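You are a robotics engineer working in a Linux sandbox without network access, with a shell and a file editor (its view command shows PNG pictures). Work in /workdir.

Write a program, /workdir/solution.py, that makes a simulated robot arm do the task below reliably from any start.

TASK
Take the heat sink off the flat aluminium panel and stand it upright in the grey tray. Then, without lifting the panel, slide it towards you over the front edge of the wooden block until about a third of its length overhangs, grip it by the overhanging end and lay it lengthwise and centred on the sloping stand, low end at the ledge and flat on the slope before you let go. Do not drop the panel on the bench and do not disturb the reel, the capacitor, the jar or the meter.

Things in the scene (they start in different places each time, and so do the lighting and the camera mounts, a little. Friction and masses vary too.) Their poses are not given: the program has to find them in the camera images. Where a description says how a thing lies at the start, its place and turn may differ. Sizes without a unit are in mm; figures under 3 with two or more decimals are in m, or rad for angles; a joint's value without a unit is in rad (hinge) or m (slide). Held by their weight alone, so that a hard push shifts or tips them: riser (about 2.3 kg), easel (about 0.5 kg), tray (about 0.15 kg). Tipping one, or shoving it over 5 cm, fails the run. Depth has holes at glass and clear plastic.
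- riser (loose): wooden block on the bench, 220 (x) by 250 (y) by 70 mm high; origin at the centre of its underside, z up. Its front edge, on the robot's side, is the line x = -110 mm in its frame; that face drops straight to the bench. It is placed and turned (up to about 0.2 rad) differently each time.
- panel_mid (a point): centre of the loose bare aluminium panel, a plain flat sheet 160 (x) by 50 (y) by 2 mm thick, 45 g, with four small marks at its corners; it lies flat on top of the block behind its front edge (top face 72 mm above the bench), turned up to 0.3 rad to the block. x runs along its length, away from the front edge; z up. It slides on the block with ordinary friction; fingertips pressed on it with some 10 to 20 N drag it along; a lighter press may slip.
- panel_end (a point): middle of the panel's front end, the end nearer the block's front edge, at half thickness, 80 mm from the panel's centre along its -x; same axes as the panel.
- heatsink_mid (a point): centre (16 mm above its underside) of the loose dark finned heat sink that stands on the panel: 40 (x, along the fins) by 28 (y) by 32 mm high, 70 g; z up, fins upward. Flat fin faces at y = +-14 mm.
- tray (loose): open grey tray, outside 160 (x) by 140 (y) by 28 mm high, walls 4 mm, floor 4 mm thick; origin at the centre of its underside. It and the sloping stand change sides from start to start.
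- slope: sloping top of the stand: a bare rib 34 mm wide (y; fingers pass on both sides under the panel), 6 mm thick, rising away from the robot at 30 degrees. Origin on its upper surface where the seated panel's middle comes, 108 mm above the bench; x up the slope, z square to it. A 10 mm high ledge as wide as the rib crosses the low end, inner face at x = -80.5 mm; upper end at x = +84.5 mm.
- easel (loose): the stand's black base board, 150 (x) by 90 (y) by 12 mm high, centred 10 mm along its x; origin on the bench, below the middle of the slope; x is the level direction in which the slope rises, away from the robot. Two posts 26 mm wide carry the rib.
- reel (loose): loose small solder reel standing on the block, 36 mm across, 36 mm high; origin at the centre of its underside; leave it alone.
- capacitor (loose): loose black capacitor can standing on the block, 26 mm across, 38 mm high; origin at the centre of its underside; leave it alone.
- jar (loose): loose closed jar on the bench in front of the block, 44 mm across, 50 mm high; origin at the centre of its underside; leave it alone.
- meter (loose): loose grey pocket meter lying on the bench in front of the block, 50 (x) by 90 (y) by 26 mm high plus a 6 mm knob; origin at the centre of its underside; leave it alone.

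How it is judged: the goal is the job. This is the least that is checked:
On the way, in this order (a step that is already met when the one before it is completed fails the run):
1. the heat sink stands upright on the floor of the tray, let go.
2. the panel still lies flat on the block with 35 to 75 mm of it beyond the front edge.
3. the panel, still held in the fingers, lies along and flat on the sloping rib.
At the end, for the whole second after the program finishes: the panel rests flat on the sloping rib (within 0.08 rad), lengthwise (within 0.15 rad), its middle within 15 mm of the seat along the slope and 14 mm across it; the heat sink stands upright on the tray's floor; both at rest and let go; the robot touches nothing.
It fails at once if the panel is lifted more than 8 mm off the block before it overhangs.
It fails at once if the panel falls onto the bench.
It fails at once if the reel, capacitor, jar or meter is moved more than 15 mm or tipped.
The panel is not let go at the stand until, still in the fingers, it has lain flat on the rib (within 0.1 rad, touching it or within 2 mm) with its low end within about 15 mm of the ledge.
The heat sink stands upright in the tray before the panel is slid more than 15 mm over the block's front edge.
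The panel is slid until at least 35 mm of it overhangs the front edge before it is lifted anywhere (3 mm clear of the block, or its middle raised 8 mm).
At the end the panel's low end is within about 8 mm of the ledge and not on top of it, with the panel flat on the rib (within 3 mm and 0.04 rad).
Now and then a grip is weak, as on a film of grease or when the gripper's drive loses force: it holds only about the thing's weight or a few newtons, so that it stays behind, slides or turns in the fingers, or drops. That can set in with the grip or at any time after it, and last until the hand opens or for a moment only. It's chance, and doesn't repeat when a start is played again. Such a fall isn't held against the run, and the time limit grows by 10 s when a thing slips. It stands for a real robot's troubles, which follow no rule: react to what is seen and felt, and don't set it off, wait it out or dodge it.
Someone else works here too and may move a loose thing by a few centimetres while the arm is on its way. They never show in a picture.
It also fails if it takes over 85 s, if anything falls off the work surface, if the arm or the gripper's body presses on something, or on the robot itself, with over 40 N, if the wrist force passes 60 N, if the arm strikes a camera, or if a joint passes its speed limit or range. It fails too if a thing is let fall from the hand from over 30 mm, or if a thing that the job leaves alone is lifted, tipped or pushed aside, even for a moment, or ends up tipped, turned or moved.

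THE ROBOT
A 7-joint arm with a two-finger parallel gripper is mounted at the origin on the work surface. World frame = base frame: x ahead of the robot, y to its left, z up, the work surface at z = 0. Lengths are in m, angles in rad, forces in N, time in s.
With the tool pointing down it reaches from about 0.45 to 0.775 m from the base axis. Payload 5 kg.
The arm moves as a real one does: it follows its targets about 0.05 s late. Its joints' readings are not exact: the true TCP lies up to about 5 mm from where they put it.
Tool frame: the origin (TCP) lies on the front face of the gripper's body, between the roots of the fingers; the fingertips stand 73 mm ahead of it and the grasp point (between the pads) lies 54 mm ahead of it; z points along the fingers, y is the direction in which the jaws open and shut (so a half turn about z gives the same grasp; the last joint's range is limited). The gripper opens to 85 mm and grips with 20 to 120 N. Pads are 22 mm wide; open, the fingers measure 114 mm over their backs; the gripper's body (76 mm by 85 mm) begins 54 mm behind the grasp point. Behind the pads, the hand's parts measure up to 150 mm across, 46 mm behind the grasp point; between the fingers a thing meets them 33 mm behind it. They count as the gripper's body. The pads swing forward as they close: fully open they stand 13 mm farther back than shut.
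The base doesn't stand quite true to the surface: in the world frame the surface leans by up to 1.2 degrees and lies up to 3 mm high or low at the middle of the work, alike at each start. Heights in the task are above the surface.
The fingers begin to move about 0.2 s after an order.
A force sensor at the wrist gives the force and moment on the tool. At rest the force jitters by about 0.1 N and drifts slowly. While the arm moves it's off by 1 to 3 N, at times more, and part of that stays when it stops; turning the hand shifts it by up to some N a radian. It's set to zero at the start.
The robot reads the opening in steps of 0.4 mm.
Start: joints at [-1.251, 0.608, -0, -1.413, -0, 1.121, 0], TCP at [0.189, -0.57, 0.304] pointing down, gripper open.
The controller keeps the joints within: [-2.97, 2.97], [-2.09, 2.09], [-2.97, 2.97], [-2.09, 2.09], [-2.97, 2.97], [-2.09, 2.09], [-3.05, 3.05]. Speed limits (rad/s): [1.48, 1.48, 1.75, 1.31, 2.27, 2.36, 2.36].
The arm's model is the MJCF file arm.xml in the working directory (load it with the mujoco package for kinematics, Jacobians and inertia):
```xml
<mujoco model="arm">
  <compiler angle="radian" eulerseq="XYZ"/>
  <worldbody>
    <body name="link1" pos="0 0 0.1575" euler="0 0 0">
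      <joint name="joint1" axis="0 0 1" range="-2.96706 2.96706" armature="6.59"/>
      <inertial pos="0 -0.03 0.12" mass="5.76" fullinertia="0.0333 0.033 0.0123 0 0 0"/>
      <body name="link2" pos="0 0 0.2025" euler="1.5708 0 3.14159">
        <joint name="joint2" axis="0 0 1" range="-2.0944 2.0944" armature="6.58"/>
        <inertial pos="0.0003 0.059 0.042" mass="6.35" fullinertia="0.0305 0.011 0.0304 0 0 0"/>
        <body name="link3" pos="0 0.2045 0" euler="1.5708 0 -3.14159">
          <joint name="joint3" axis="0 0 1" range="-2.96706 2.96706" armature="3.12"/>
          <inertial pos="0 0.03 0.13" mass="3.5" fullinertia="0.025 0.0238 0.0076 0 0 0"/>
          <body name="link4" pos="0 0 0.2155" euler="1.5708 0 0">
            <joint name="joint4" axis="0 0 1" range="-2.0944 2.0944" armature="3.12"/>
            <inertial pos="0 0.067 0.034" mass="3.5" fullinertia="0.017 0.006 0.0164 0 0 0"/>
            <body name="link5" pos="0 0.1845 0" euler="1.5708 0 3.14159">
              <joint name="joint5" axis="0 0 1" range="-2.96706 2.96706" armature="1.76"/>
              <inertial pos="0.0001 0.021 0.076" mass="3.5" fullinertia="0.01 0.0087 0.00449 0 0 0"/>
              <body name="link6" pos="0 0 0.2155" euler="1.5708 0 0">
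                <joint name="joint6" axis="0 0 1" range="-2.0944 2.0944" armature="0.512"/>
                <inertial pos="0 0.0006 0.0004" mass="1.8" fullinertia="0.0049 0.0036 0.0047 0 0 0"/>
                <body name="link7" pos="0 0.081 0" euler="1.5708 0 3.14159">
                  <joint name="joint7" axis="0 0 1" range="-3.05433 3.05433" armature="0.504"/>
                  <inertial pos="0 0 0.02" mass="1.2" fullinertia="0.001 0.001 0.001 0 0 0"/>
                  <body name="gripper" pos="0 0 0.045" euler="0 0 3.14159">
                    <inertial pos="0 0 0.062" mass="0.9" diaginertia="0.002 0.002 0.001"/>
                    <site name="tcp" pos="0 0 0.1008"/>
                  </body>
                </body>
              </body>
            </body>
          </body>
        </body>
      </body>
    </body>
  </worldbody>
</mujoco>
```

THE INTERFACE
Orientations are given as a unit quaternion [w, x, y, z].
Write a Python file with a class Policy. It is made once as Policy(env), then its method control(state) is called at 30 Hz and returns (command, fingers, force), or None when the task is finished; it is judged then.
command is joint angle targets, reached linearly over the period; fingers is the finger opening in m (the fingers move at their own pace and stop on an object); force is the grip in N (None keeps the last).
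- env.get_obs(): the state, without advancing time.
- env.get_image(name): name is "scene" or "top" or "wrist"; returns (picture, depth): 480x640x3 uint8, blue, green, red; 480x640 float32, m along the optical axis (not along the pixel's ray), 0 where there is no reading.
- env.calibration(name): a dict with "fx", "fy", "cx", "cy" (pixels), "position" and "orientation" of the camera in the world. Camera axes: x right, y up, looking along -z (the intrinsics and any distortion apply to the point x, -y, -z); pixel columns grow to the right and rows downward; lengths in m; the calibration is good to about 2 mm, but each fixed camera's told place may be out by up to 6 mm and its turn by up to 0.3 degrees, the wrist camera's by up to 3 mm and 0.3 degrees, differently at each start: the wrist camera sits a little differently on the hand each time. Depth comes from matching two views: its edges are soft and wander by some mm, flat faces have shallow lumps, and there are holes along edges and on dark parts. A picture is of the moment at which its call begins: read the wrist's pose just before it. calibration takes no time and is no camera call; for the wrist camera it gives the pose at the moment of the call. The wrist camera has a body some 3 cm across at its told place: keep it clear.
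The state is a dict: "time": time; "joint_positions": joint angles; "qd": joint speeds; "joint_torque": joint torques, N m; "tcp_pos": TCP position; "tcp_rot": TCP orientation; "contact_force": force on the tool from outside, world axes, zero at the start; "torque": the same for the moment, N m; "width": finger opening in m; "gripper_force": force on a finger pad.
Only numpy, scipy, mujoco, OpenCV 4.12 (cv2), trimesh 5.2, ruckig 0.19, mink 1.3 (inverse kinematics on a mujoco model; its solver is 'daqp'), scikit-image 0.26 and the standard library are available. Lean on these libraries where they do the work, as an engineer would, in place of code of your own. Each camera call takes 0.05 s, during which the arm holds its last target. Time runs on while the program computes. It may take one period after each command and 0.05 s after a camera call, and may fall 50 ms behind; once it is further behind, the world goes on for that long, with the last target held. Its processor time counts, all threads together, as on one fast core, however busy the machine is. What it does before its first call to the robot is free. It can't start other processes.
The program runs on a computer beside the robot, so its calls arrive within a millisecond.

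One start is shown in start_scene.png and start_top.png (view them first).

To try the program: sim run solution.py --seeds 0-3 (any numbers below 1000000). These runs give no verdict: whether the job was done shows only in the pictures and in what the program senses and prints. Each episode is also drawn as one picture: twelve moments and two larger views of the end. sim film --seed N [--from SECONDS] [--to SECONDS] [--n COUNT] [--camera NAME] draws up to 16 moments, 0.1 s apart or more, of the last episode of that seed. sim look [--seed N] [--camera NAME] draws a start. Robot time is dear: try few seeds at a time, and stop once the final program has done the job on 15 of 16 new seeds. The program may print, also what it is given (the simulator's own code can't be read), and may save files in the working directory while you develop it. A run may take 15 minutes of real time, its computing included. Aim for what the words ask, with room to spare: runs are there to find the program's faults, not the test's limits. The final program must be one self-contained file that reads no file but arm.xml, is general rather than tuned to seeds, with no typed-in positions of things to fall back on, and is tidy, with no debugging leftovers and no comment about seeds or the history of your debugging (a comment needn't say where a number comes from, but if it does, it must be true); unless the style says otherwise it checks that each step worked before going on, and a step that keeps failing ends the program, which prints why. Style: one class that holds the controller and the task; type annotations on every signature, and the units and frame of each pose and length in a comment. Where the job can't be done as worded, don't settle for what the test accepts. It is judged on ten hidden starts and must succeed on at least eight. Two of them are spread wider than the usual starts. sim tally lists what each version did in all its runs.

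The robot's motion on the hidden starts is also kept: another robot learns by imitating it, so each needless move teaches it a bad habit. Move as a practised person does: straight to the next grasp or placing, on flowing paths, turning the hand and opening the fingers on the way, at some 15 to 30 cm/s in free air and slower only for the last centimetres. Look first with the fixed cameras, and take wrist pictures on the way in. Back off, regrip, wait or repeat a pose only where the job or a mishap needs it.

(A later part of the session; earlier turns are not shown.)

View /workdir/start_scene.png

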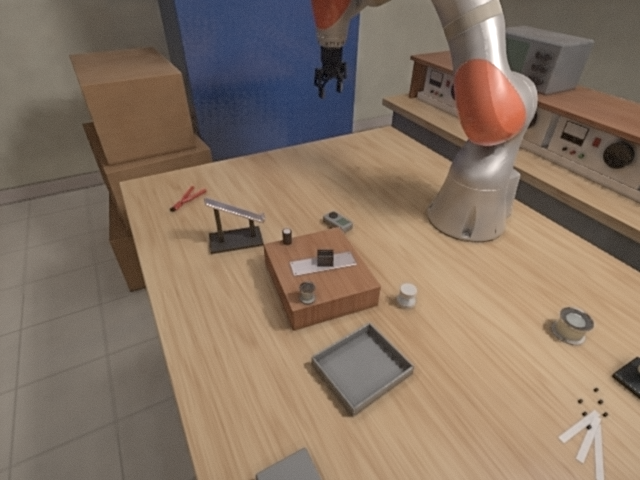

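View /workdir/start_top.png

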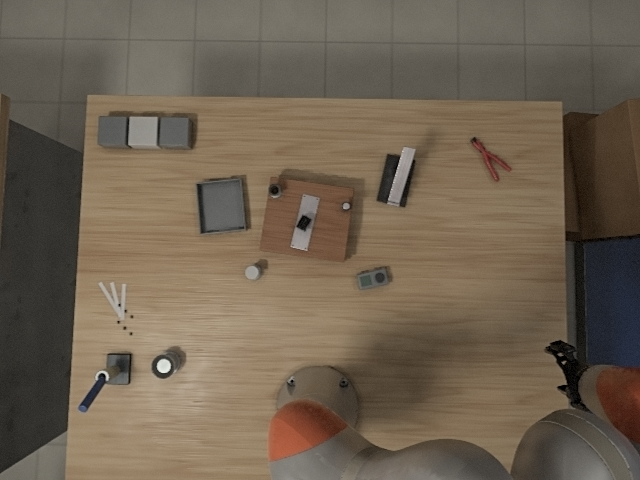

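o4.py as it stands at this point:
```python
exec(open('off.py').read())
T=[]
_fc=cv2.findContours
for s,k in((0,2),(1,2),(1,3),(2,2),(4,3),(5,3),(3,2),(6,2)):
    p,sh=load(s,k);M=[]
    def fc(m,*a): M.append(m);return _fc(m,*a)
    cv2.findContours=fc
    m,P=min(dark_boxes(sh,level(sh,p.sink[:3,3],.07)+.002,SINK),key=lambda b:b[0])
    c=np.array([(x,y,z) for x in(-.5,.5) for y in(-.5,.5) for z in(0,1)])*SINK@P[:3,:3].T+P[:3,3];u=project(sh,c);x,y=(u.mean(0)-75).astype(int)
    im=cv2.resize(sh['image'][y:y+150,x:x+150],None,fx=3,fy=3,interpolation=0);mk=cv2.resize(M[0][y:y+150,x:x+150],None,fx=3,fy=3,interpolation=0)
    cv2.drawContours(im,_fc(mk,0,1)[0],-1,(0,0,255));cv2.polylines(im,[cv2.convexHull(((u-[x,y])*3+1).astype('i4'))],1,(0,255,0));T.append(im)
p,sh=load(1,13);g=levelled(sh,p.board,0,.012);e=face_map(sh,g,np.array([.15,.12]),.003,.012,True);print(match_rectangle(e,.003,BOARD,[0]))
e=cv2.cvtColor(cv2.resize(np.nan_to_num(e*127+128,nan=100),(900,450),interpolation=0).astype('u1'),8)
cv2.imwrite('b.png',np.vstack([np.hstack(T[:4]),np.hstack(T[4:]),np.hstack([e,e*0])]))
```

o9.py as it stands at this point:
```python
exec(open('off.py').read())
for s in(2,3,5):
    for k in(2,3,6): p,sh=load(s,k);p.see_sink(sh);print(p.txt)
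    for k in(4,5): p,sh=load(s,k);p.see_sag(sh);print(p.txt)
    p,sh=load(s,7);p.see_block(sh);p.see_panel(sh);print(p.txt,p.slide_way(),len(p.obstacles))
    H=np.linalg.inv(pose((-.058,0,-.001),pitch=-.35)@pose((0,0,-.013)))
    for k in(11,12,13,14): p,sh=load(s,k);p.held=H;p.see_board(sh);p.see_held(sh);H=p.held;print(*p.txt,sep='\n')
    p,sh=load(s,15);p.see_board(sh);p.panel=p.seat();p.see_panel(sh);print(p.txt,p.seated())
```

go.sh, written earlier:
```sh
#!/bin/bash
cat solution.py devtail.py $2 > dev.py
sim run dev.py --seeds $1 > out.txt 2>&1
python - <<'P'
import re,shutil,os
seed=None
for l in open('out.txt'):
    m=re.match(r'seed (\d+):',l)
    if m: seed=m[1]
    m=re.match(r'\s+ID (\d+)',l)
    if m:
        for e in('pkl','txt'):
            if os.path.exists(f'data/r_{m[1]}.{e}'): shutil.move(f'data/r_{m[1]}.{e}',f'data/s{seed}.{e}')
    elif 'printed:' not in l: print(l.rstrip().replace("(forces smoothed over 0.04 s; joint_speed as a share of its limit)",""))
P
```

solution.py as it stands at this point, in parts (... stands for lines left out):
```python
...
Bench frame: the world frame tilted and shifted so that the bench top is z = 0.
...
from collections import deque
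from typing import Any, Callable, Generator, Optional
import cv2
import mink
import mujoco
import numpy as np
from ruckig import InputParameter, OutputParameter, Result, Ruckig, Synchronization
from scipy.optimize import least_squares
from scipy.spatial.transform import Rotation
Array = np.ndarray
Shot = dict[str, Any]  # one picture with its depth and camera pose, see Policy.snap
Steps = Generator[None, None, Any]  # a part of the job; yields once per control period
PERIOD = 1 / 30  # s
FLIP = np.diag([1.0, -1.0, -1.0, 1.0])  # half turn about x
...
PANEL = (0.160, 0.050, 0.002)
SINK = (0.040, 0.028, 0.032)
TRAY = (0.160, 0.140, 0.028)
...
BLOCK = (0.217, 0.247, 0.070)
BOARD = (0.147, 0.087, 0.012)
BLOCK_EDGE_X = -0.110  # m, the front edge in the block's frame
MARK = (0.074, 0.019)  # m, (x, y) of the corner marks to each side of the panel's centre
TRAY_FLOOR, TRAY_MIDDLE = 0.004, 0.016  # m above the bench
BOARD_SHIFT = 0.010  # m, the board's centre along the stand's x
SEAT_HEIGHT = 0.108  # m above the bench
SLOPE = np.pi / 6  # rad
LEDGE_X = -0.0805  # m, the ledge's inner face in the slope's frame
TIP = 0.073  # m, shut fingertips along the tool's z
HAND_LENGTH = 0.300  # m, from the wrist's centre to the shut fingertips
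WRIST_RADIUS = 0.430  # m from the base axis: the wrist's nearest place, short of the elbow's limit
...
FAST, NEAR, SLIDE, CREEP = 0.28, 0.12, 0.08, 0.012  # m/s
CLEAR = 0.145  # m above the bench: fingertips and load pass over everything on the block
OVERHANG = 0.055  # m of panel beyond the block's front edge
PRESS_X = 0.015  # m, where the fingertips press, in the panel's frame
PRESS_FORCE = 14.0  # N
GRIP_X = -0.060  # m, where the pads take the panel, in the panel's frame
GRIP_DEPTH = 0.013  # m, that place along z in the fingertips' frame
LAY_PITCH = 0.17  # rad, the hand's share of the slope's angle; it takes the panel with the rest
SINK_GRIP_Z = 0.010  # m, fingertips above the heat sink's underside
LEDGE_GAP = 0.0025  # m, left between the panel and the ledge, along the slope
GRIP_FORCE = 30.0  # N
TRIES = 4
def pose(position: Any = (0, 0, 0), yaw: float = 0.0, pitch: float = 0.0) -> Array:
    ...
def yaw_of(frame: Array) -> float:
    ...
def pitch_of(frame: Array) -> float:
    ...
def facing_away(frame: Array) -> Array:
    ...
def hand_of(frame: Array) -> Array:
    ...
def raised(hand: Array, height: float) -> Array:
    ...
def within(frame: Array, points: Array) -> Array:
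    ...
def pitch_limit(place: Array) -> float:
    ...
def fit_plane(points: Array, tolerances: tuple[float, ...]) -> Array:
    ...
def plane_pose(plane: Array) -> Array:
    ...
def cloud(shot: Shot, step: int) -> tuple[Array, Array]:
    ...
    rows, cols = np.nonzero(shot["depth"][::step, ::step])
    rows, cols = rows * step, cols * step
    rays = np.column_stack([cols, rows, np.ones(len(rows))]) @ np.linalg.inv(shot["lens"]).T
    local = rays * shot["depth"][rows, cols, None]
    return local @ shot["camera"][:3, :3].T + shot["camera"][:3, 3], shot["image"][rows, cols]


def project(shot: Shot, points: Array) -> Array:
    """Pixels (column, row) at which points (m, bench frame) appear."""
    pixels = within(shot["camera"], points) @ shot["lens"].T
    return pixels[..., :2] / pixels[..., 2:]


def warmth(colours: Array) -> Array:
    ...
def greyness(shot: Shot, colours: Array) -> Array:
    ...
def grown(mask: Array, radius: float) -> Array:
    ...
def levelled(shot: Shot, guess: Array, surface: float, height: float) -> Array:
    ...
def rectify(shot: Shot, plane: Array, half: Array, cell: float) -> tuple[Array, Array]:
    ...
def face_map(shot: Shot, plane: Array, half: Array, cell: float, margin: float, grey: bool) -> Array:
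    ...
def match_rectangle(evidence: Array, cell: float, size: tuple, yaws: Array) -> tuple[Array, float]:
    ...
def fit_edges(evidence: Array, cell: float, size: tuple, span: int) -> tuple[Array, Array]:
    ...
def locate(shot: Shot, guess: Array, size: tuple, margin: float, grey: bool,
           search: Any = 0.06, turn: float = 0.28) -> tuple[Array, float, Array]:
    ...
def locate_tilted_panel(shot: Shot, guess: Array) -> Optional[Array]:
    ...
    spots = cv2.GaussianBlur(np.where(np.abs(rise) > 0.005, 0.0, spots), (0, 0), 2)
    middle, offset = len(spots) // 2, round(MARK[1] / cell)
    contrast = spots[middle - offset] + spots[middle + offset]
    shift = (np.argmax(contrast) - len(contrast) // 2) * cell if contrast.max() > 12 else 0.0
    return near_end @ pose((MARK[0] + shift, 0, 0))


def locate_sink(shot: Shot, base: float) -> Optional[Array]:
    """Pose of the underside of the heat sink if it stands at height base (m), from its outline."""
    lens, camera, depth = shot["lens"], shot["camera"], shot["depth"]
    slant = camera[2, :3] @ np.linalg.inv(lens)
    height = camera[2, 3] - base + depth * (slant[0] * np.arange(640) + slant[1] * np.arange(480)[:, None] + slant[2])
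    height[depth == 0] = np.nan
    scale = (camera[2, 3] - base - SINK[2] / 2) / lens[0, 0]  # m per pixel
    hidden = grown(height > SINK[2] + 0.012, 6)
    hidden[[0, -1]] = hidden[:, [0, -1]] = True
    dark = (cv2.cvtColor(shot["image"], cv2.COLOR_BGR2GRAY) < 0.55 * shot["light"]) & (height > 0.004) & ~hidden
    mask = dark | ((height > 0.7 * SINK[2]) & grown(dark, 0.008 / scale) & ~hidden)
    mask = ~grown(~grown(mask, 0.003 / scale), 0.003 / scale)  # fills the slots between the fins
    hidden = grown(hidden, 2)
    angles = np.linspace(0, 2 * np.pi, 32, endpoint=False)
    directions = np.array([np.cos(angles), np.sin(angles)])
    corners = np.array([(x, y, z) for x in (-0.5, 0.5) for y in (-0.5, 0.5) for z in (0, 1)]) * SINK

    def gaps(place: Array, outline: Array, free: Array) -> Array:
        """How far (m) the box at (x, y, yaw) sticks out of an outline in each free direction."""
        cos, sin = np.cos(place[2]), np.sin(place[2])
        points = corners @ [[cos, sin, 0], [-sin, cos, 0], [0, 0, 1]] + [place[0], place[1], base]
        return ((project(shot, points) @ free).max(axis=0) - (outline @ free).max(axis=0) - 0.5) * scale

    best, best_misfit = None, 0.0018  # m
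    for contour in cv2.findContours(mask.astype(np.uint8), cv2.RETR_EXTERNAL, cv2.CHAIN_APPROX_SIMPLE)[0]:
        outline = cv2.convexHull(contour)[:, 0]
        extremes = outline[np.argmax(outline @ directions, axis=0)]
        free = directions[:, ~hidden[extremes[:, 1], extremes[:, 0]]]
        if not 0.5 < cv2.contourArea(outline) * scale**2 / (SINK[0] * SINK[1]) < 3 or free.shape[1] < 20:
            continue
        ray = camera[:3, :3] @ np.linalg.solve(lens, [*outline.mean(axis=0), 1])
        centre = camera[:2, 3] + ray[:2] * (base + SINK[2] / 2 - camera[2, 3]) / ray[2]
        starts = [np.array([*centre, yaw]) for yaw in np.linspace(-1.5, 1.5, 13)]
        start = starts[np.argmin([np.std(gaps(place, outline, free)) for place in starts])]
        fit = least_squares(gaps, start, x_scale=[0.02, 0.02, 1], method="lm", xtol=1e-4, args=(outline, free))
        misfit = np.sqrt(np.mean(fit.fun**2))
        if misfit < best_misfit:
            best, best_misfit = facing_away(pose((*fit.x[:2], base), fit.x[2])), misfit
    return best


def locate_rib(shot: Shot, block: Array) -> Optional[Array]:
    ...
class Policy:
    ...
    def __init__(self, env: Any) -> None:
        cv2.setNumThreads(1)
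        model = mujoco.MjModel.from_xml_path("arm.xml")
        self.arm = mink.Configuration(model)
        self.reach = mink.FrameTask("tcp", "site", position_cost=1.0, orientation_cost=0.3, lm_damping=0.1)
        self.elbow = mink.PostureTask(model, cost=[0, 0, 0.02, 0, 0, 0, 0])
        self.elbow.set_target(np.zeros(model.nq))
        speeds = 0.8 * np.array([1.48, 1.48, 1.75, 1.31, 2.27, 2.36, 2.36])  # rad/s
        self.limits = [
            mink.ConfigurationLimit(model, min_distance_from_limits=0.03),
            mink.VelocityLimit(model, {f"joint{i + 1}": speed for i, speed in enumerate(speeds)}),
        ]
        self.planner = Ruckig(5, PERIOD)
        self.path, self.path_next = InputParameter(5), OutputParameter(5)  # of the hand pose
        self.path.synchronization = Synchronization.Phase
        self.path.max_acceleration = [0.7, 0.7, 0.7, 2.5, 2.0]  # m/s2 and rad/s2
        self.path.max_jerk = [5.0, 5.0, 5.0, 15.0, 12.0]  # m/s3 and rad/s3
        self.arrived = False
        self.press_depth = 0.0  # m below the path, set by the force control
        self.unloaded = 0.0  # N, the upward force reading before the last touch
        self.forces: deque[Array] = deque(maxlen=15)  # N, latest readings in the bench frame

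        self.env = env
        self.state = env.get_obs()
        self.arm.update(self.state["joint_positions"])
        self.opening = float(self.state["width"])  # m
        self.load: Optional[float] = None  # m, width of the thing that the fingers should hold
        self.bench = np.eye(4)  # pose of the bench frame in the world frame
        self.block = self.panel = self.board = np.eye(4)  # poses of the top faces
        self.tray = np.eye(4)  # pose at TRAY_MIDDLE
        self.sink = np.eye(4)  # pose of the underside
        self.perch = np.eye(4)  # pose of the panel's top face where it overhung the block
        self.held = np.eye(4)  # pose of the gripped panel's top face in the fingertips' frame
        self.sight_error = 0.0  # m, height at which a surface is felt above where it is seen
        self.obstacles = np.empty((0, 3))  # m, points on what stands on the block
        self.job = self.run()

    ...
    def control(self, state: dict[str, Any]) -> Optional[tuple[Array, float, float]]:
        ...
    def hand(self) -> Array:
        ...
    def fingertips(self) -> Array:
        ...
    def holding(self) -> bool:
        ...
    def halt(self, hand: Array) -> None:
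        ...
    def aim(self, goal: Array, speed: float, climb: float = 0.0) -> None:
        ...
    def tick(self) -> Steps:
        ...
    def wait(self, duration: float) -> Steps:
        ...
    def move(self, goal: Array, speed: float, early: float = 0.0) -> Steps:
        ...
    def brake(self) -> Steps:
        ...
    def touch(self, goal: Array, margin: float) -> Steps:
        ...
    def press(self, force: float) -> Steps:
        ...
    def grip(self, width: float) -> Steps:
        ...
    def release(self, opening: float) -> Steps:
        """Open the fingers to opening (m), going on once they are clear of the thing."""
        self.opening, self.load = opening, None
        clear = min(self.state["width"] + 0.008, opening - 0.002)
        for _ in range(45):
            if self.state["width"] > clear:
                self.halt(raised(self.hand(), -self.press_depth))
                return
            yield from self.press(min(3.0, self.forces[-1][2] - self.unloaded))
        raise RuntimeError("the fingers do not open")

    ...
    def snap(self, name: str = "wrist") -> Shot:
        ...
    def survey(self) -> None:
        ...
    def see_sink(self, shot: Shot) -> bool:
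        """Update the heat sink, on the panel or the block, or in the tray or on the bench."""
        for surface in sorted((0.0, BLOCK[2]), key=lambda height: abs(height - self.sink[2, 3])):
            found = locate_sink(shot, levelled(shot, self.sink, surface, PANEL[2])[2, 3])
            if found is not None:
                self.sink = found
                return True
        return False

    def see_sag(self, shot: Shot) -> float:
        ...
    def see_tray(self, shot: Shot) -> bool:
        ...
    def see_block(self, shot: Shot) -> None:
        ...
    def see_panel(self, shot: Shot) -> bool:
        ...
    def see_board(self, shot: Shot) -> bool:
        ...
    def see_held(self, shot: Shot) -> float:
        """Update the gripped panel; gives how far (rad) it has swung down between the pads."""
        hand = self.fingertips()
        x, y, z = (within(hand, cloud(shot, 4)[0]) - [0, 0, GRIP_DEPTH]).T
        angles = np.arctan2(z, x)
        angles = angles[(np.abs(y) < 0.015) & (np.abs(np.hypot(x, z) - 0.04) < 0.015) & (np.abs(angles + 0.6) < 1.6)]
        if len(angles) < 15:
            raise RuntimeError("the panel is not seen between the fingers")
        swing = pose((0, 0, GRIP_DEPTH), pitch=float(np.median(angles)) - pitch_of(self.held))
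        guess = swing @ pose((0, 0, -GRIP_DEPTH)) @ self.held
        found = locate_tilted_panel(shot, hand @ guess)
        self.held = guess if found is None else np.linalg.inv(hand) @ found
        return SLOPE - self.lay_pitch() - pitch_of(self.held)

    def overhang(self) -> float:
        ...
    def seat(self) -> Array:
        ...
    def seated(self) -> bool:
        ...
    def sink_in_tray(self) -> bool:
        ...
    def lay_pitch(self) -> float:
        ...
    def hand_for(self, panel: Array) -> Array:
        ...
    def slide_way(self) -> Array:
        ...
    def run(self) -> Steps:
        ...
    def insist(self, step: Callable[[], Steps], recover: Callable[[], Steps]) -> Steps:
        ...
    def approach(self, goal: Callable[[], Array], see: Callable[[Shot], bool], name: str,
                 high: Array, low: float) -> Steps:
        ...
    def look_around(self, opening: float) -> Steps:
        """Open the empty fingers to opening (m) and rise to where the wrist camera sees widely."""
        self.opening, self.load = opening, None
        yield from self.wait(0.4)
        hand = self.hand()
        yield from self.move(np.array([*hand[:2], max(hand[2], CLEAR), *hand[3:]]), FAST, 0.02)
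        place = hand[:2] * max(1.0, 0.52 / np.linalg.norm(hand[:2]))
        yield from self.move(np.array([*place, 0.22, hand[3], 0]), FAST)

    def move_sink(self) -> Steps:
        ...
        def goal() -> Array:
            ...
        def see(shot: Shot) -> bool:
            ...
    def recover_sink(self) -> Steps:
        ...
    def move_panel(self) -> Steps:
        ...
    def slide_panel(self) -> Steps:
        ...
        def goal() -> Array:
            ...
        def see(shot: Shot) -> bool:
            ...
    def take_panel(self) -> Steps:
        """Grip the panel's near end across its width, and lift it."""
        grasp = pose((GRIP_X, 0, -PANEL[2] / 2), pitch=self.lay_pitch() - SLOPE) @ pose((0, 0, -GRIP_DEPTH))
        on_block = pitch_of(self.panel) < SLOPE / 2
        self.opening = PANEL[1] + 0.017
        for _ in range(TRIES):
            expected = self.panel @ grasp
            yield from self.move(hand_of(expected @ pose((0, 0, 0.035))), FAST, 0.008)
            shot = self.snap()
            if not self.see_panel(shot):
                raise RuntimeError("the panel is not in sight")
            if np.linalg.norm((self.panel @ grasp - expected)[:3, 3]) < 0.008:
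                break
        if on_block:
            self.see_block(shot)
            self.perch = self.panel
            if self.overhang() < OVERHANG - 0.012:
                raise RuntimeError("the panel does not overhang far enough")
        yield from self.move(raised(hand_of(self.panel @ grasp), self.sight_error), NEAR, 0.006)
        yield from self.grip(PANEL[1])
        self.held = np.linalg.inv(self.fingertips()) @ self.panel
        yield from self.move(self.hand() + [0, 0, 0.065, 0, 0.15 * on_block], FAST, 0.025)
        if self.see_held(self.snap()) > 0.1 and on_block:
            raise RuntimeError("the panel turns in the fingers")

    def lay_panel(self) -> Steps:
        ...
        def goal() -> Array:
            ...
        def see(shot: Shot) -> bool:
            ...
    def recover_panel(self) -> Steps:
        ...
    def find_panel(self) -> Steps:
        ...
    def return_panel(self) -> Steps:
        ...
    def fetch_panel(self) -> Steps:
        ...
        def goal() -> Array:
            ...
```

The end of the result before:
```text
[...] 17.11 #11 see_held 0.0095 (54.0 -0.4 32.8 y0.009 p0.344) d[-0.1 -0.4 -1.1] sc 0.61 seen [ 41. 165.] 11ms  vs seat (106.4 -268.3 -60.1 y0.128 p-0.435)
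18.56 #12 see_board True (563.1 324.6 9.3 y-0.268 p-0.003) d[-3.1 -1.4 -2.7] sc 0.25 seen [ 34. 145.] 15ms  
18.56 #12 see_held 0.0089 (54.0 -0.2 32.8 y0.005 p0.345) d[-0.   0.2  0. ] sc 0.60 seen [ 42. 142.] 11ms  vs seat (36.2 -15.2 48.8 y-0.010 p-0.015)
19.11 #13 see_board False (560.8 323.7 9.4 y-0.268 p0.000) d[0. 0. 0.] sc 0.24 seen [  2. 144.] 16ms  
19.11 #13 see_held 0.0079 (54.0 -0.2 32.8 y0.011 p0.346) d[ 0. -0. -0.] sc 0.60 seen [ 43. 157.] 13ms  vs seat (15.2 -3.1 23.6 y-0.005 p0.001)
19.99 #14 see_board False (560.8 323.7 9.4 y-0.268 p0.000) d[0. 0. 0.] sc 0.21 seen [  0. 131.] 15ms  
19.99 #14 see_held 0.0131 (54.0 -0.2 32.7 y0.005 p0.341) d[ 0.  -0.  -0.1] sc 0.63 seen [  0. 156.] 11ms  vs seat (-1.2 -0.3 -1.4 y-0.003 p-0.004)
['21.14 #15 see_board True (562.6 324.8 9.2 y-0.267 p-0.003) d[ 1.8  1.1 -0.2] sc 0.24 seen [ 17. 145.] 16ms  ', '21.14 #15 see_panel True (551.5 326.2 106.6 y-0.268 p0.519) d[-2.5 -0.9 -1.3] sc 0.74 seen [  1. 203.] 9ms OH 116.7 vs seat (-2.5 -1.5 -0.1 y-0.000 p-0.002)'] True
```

```bash
cd /workdir; cat > o4.py <<'E'
exec(open('off.py').read())
T=[];_fc=cv2.findContours;_ls=least_squares
def least_squares(*a,**k):
    r=_ls(*a,**k);print('   fit',r.x,np.sqrt(np.mean(r.fun**2))*1000,len(r.fun));return r
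for a in sys.argv[1:]:
    s,k=map(int,a.split(':'));p,sh=load(s,k);M=[];print(a)
    def fc(m,*a): M.append(m);return _fc(m,*a)
    cv2.findContours=fc;p.see_sink(sh);im=sh['image'].copy()
    for m,c in zip(M,((0,0,255),(255,0,0))):cv2.drawContours(im,_fc(m,0,1)[0],-1,c)
    T.append(im)
cv2.imwrite('b.png',np.hstack(T))
E
python o4.py 3:6 4:6
```

View /workdir/b.png

```text
3:6
4:6
   fit [0.5106 0.3225 0.3449] 8.272214718711533 32
```

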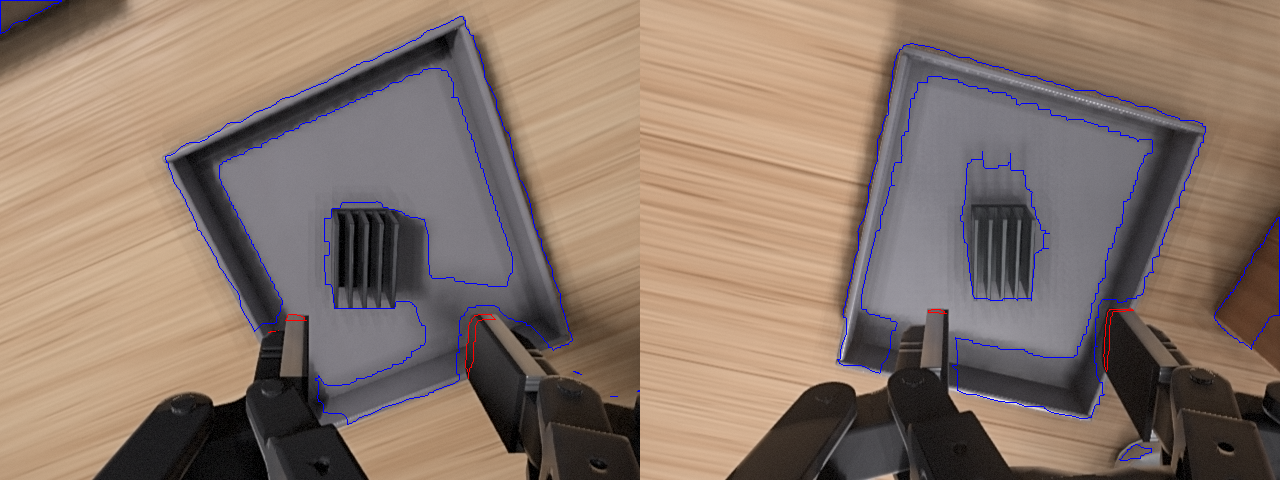

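```bash
cd /workdir; python - <<'E'
s=open('solution.py').read()
def rep(a,b,n=1):
    global s
    assert s.count(a)>=1,a
    s=s.replace(a,b)
rep('''def locate_sink(shot: Shot, base: float) -> Optional[Array]:
    """Pose of the underside of the heat sink if it stands at height base (m), from its outline."""
    lens, camera, depth = shot["lens"], shot["camera"], shot["depth"]
''','''def locate_sink(shot: Shot, base: Array) -> Optional[Array]:
    """Pose of the heat sink's underside, from its outline, if it stands on a pose's xy plane."""
    shot = {**shot, "camera": np.linalg.inv(base) @ shot["camera"]}  # all below is in the base's frame
    lens, camera, depth = shot["lens"], shot["camera"], shot["depth"]
''')
rep("camera[2, 3] - base + depth","camera[2, 3] + depth");rep("camera[2, 3] - base - SINK","camera[2, 3] - SINK")
rep("[place[0], place[1], base]","[place[0], place[1], 0]");rep("(base + SINK[2] / 2 - camera","(SINK[2] / 2 - camera")
rep("facing_away(pose((*fit.x[:2], base), fit.x[2]))","facing_away(base @ pose((*fit.x[:2], 0), fit.x[2]))")
rep("(height > 0.004)","(height > 0.0055)");rep("RETR_EXTERNAL","RETR_LIST")
rep("surface, PANEL[2])[2, 3])","surface, PANEL[2]))")
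rep('def project(shot: Shot, points: Array) -> Array:\n    """Pixels (column, row) at which points (m, bench frame) appear."""','def project(shot: Shot, points: Array) -> Array:\n    """Pixels (column, row) at which points (m, in the frame of the camera\'s pose) appear."""')
rep("return SLOPE - self.lay_pitch() - pitch_of(self.held)","return self.held_pitch - pitch_of(self.held)")
rep("        self.sight_error = 0.0 ","        self.held_pitch = 0.0  # rad, the pitch of that pose when the grip closed\n        self.sight_error = 0.0 ")
rep("        self.held = np.linalg.inv(self.fingertips()) @ self.panel\n","        self.held = np.linalg.inv(self.fingertips()) @ self.panel\n        self.held_pitch = pitch_of(self.held)\n")
rep("        self.opening, self.load = opening, None\n        yield from self.wait(0.4)\n        hand","        self.opening, self.load = opening, None\n        yield from self.wait(0.3)\n        hand")
open('solution.py','w').write(s)
E
sed -i 's/p.bench=d\[.bench.\]/p.bench=d["bench"];p.held_pitch=.35/' off.py
cat > o9.py <<'E'
exec(open('off.py').read())
for s in(0,1,2,3,4,5,6,7):
    for k in(2,3,6):
        try:p,sh=load(s,k)
        except IndexError:continue
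        if k==6:p.sink=p.tray
        _ls=least_squares;o=[]
        def least_squares(*a,**k):
            r=_ls(*a,**k);o.append(round(float(np.sqrt(np.mean(r.fun**2))*1000),2));return r
        p.see_sink(sh);least_squares=_ls;print(s,p.txt,o)
E
python o9.py && ./go.sh 6-11 | grep -v drawn; for i in 6 7; do echo == $i; grep -v '>>\|survey' data/s$i.txt; done
```

```text
0 [' 2.87 #2 see_sink True (592.2 9.1 70.7 y-0.248 p-0.003) d[-5.9  2.5 -1.3] 20ms  '] [6.3, 0.86, 9.23]
1 [' 2.94 #2 see_sink True (703.1 -45.5 74.5 y0.125 p-0.005) d[ 5.8 -2.8  2.5] 9ms  '] [8.84, 0.87]
1 [' 3.52 #3 see_sink True (703.0 -46.0 74.4 y0.114 p-0.006) d[ 0.5 -0.9 -0.2] 8ms  '] [7.95, 0.96]
1 [' 8.78 #6 see_sink True (634.2 261.9 3.3 y0.112 p-0.007) d[  1.    3.  -13.5] 7ms  '] [0.47]
2 [' 3.02 #2 see_sink True (638.1 29.8 71.9 y0.011 p-0.005) d[-4.6  2.3 -0.1] 10ms  '] [7.46, 0.77, 6.63]
2 [' 3.64 #3 see_sink True (637.6 29.5 72.0 y0.015 p-0.005) d[-0.7 -0.3  0.1] 9ms  '] [0.74, 6.23]
2 [' 8.62 #6 see_sink True (593.3 264.1 1.2 y-0.030 p-0.006) d[ -2.1   1.1 -13.6] 7ms  '] [0.55]
3 [' 3.12 #2 see_sink True (706.9 26.6 71.9 y-0.374 p-0.008) d[ 1.7  8.1 -0.1] 14ms  '] [0.92, 6.57, 4.93]
3 [' 3.74 #3 see_sink True (706.9 25.7 71.9 y-0.404 p-0.009) d[-0.1 -0.6  0.2] 9ms  '] [0.54, 8.26]
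3 [' 8.86 #6 see_sink True (613.7 340.2 2.5 y-0.439 p-0.009) d[ -2.1  10.5 -13.7] 7ms  '] [0.69]
4 [' 3.07 #2 see_sink True (622.3 64.9 67.6 y0.275 p-0.003) d[ 3.6  5.9 -4.4] 16ms  '] [7.46, 1.0, 6.08]
4 [' 3.75 #3 see_sink True (623.0 63.9 67.8 y0.245 p-0.004) d[ 0.2 -0.6  0.2] 8ms  '] [0.79, 4.93]
4 [' 8.87 #6 see_sink True (499.6 318.5 -2.8 y0.214 p-0.005) d[ -1.9  -0.1 -14. ] 7ms  '] [0.44]
5 [' 3.16 #2 see_sink True (717.5 28.6 69.1 y-0.127 p-0.003) d[ 3.   2.7 -2.9] 11ms  '] [8.87, 0.98, 6.34]
5 [' 3.81 #3 see_sink True (717.6 28.6 69.0 y-0.134 p-0.003) d[-0.1  0.2 -0.1] 6ms  '] [0.93]
5 [' 9.56 #6 see_sink True (490.8 -351.4 -1.7 y-0.163 p-0.001) d[ -2.1  -2.6 -13.9] 7ms  '] [0.49]
6 [' 3.10 #2 see_sink True (597.1 94.0 71.4 y-0.216 p-0.008) d[-0.1  5.  -0.6] 12ms  '] [5.93, 0.58, 9.61]
7 [' 3.27 #2 see_sink True (595.7 139.4 67.6 y0.049 p-0.008) d[ 1.7  8.8 -4.4] 9ms  '] [6.04, 0.62]
7 [' 3.92 #3 see_sink True (596.3 138.8 67.8 y0.026 p-0.007) d[ 1.5 -0.5  0.3] 9ms  '] [5.62, 0.77]
seed 6: ran (22.39 s, 0.11 s of it while the program computed)
  peaks : {'wrist_N': 18.53, 'joint_speed': 0.43}
seed 7: ran (22.38 s, 0.1 s of it while the program computed)
  peaks : {'wrist_N': 14.88, 'joint_speed': 0.44}
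seed 8: ran (22.9 s, 0.15 s of it while the program computed)
  peaks : {'wrist_N': 22.83, 'joint_speed': 0.57}; upsets: ['tray was moved 16 mm at 7.1 s']
seed 9: ran (25.12 s, 0.11 s of it while the program computed)
  peaks : {'wrist_N': 18.61, 'joint_speed': 0.44}; upsets: ['tray was moved 22 mm at 6.5 s']
seed 10: ran (23.23 s, 0.08 s of it while the program computed)
  peaks : {'wrist_N': 21.3, 'joint_speed': 0.41}
seed 11: ran (22.65 s, 0.1 s of it while the program computed)
  peaks : {'wrist_N': 16.02, 'joint_speed': 0.43}
6 run
== 6
 3.17 #2 see_sink True (597.0 94.2 71.3 y-0.240 p-0.008) d[ 2.   5.5 -0.7] 14ms  
 3.79 #3 see_sink True (596.9 93.1 71.3 y-0.241 p-0.009) d[-0.1 -1.2 -0.1] 6ms  
 4.67 << grip None w 27.3 gf 30.8 F [-0.8 -0.1  3.2] z 81.4 
 6.67 #4 see_sag 0.0011   0ms  
 6.67 #4 see_tray True (670.0 -261.4 13.9 y0.220 p-0.003) d[ 0.7  3.1 -2.1] sc 0.80 seen [131. 157.] 20ms  
 7.62 #5 see_sag 0.0014   2ms  
 7.62 #5 see_tray True (669.8 -261.9 14.1 y0.219 p-0.002) d[-0.1 -0.5  0.2] sc 0.63 seen [135. 158.] 19ms  
 8.71 << touch None w 27.3 gf 32.3 F [-3.5  1.1 15.2] z 12.2 goal 12.1
 9.64 #6 see_sink True (669.2 -263.0 0.0 y-0.281 p-0.007) d[-0.6 -1.  -2. ] 7ms  
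 9.64 << move_sink None w 48.1 gf 0.0 F [-1.   0.1  0.8] z 106.0 
11.22 #7 see_block None (579.7 80.1 69.5 y-0.042 p-0.007) d[ 4.2  4.4 -0.5] sc 0.62 seen [157.  82.] 14ms  
11.22 #7 see_panel True (595.7 89.5 71.4 y-0.315 p-0.009) d[ 1.9  4.6 -0.6] sc 0.62 seen [ 47. 193.] 11ms OH -48.5 
11.78 #8 see_panel True (595.8 89.4 71.3 y-0.314 p-0.009) d[ 0.1 -0.  -0.1] sc 0.60 seen [ 47. 189.] 14ms OH -48.7 
13.03 << touch None w 14.0 gf 9.0 F [-5.4 -0.3 18.4] z 69.6 goal 71.2
14.79 #9 see_panel True (494.6 124.6 71.6 y-0.315 p-0.009) d[ 1.  -0.2 -0.7] sc 0.49 seen [ 47. 145.] 11ms OH 53.9 
15.07 << slide_panel None w 14.0 gf 0.0 F [-0.8 -0.3 -0.8] z 74.8 
15.91 #10 see_panel True (495.1 124.6 71.8 y-0.313 p-0.008) d[ 0.5 -0.   0.2] sc 0.75 seen [ 35. 248.] 12ms OH 53.4 
15.91 #10 see_block None (579.7 80.1 69.5 y-0.042 p-0.007) d[0. 0. 0.] sc 0.20 seen [27. 21.] 10ms  
16.82 << grip None w 48.5 gf 31.4 F [-1.3 -0.1  1.9] z 57.5 
17.26 #11 see_held 0.0054 (54.8 -0.3 35.0 y0.009 p0.348) d[-0.7 -0.2 -1.2] sc 0.62 seen [ 41. 160.] 7ms  vs seat (-11.4 -290.9 4.5 y-0.182 p-0.451)
17.26 << take_panel None w 48.5 gf 31.1 F [-1.4  0.6  0.1] z 90.7 
18.07 #12 see_held 0.005 (54.7 -0.6 35.0 y0.017 p0.349) d[-0.  -0.3 -0. ] sc 0.62 seen [ 43. 149.] 11ms  vs seat (18.7 -158.0 43.5 y-0.086 p-0.198)
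18.62 #13 see_held 0.0051 (54.7 -0.3 35.0 y0.011 p0.349) d[-0.   0.3  0. ] sc 0.61 seen [ 43. 164.] 8ms  vs seat (24.9 -28.2 51.9 y-0.028 p-0.035)
18.62 #13 see_board True (540.7 416.0 11.5 y-0.092 p-0.008) d[-2.8  3.7 -0.5] sc 0.16 seen [ 15. 137.] 16ms  
19.11 #14 see_held 0.0046 (54.7 -0.1 35.0 y0.012 p0.349) d[-0.   0.2 -0. ] sc 0.62 seen [ 45. 145.] 7ms  vs seat (17.5 -6.3 30.8 y-0.007 p0.005)
19.11 #14 see_board True (540.9 416.0 11.2 y-0.091 p-0.008) d[ 0.2  0.  -0.2] sc 0.27 seen [ 31. 145.] 11ms  
19.99 << touch None w 48.5 gf 32.1 F [-6.  -1.1 13.9] z 65.9 goal 66.5
19.99 #15 see_held 0.0021 (54.5 -0.1 35.3 y0.014 p0.352) d[-0.1  0.   0.3] sc 0.64 seen [  0. 142.] 7ms  vs seat (-0.3 0.0 -0.2 y0.003 p0.002)
21.04 #16 see_board True (540.7 416.0 11.3 y-0.093 p-0.008) d[-0.2  0.   0. ] sc 0.23 seen [ 15. 145.] 16ms  
21.04 #16 see_panel True (530.1 416.9 108.6 y-0.086 p0.519) d[-2.2  0.4 -1.1] sc 0.75 seen [  0. 205.] 7ms OH 23.0 vs seat (-2.7 0.2 -0.2 y0.009 p0.004)
21.04 << lay_panel None w 67.1 gf 0.0 F [-1.2 -0.3  0.4] z 115.3 
21.04 << move_panel None w 67.1 gf 0.0 F [-1.2 -0.3  0.4] z 115.3 
== 7
 3.30 #2 see_sink True (595.6 139.8 67.7 y0.038 p-0.007) d[ 2.2  8.  -4.3] 11ms  
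 3.95 #3 see_sink True (596.1 138.6 67.8 y0.030 p-0.008) d[ 0.5 -1.2  0.1] 11ms  
 4.83 << grip None w 27.3 gf 30.5 F [-0.5  0.4  2.4] z 77.9 
 6.60 #4 see_sag 0.0009   0ms  
 6.60 #4 see_tray True (475.8 422.8 11.6 y-0.122 p-0.008) d[-1.   7.9 -4.4] sc 0.76 seen [138. 158.] 15ms  
 7.58 #5 see_sag 0.0006   4ms  
 7.58 #5 see_tray True (476.9 422.3 11.5 y-0.123 p-0.008) d[ 1.1 -0.6 -0.1] sc 0.64 seen [138. 153.] 16ms  
 8.57 << touch None w 27.3 gf 31.6 F [ 0.3 -0.9 10.2] z 9.7 goal 9.5
 9.50 #6 see_sink True (476.3 422.4 -2.5 y-0.003 p-0.008) d[-0.6  0.2 -2.1] 7ms  
 9.50 << move_sink None w 48.1 gf 0.0 F [-0.8 -0.5  1.3] z 104.1 
10.95 #7 see_block None (571.4 131.7 65.8 y-0.098 p-0.008) d[ 3.4  7.8 -4.2] sc 0.67 seen [66. 79.] 14ms  
10.95 #7 see_panel True (568.0 131.9 67.8 y0.198 p-0.008) d[-0.2  6.9 -4.2] sc 0.70 seen [ 58. 198.] 15ms OH -30.1 
11.53 #8 see_panel True (568.1 131.7 67.8 y0.199 p-0.007) d[ 0.1 -0.1  0. ] sc 0.60 seen [ 47. 196.] 11ms OH -30.2 
12.62 << touch None w 14.0 gf 3.3 F [-1.3  0.4  5. ] z 68.1 goal 67.7
14.15 #9 see_panel True (481.9 114.8 68.0 y0.197 p-0.007) d[ 1.   0.1 -0.5] sc 0.50 seen [ 47. 138.] 10ms OH 54.0 
14.43 << slide_panel None w 14.0 gf 0.0 F [-1.   0.2 -1.3] z 72.9 
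15.27 #10 see_panel True (481.1 115.0 68.1 y0.201 p-0.006) d[-0.8  0.3  0.1] sc 0.78 seen [ 44. 255.] 11ms OH 54.7 
15.27 #10 see_block None (570.9 132.3 65.6 y-0.100 p-0.007) d[-0.5  0.6 -0.2] sc 0.20 seen [63.  1.] 12ms  
16.18 << grip None w 48.5 gf 31.2 F [-0.7  0.4  1.6] z 55.7 
16.62 #11 see_held 0.0063 (55.9 0.2 33.4 y-0.005 p0.347) d[-0.2  0.2 -1. ] sc 0.63 seen [ 46. 169.] 11ms  vs seat (-51.1 421.7 23.3 y-0.008 p-0.459)
16.62 << take_panel None w 48.5 gf 31.0 F [-0.1  0.1 -1.2] z 88.9 
18.07 #12 see_held 0.0053 (55.9 0.0 33.4 y-0.006 p0.348) d[-0.  -0.2  0. ] sc 0.62 seen [ 29. 164.] 6ms  vs seat (7.7 120.0 53.6 y-0.007 p-0.131)
18.62 #13 see_held 0.0056 (55.9 0.5 33.4 y0.002 p0.348) d[-0.   0.5  0. ] sc 0.62 seen [ 47. 162.] 11ms  vs seat (23.9 0.0 53.3 y0.004 p-0.023)
18.62 #13 see_board True (629.5 -279.5 7.4 y0.207 p-0.004) d[ 0.9  5.4 -4.6] sc 0.25 seen [ 18. 145.] 12ms  
19.13 #14 see_held 0.0064 (55.9 0.5 33.4 y-0.005 p0.347) d[ 0.  0. -0.] sc 0.61 seen [ 46. 163.] 7ms  vs seat (16.1 -6.2 30.0 y-0.006 p0.001)
19.13 #14 see_board True (629.6 -279.5 7.4 y0.206 p-0.004) d[ 0.1 -0.   0. ] sc 0.26 seen [ 12. 145.] 7ms  
19.98 << touch None w 48.5 gf 31.7 F [-4.1  0.4  6.7] z 63.7 goal 63.7
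19.98 #15 see_held 0.0045 (55.9 0.5 33.5 y-0.006 p0.349) d[-0.  -0.   0.1] sc 0.64 seen [  0. 161.] 7ms  vs seat (-0.0 -0.1 0.1 y-0.002 p0.002)
21.03 #16 see_board True (629.6 -279.6 7.4 y0.208 p-0.004) d[-0.  -0.1 -0. ] sc 0.23 seen [ 15. 145.] 10ms  
21.03 #16 see_panel True (619.2 -281.9 105.2 y0.196 p0.519) d[-1.7 -0.1 -1.1] sc 0.75 seen [  0. 201.] 7ms OH -133.1 vs seat (-2.0 0.1 -0.0 y-0.008 p-0.001)
21.03 << lay_panel None w 67.1 gf 0.0 F [-0.8  0.2  0.4] z 112.9 
21.03 << move_panel None w 67.1 gf 0.0 F [-0.8  0.2  0.4] z 112.9
```

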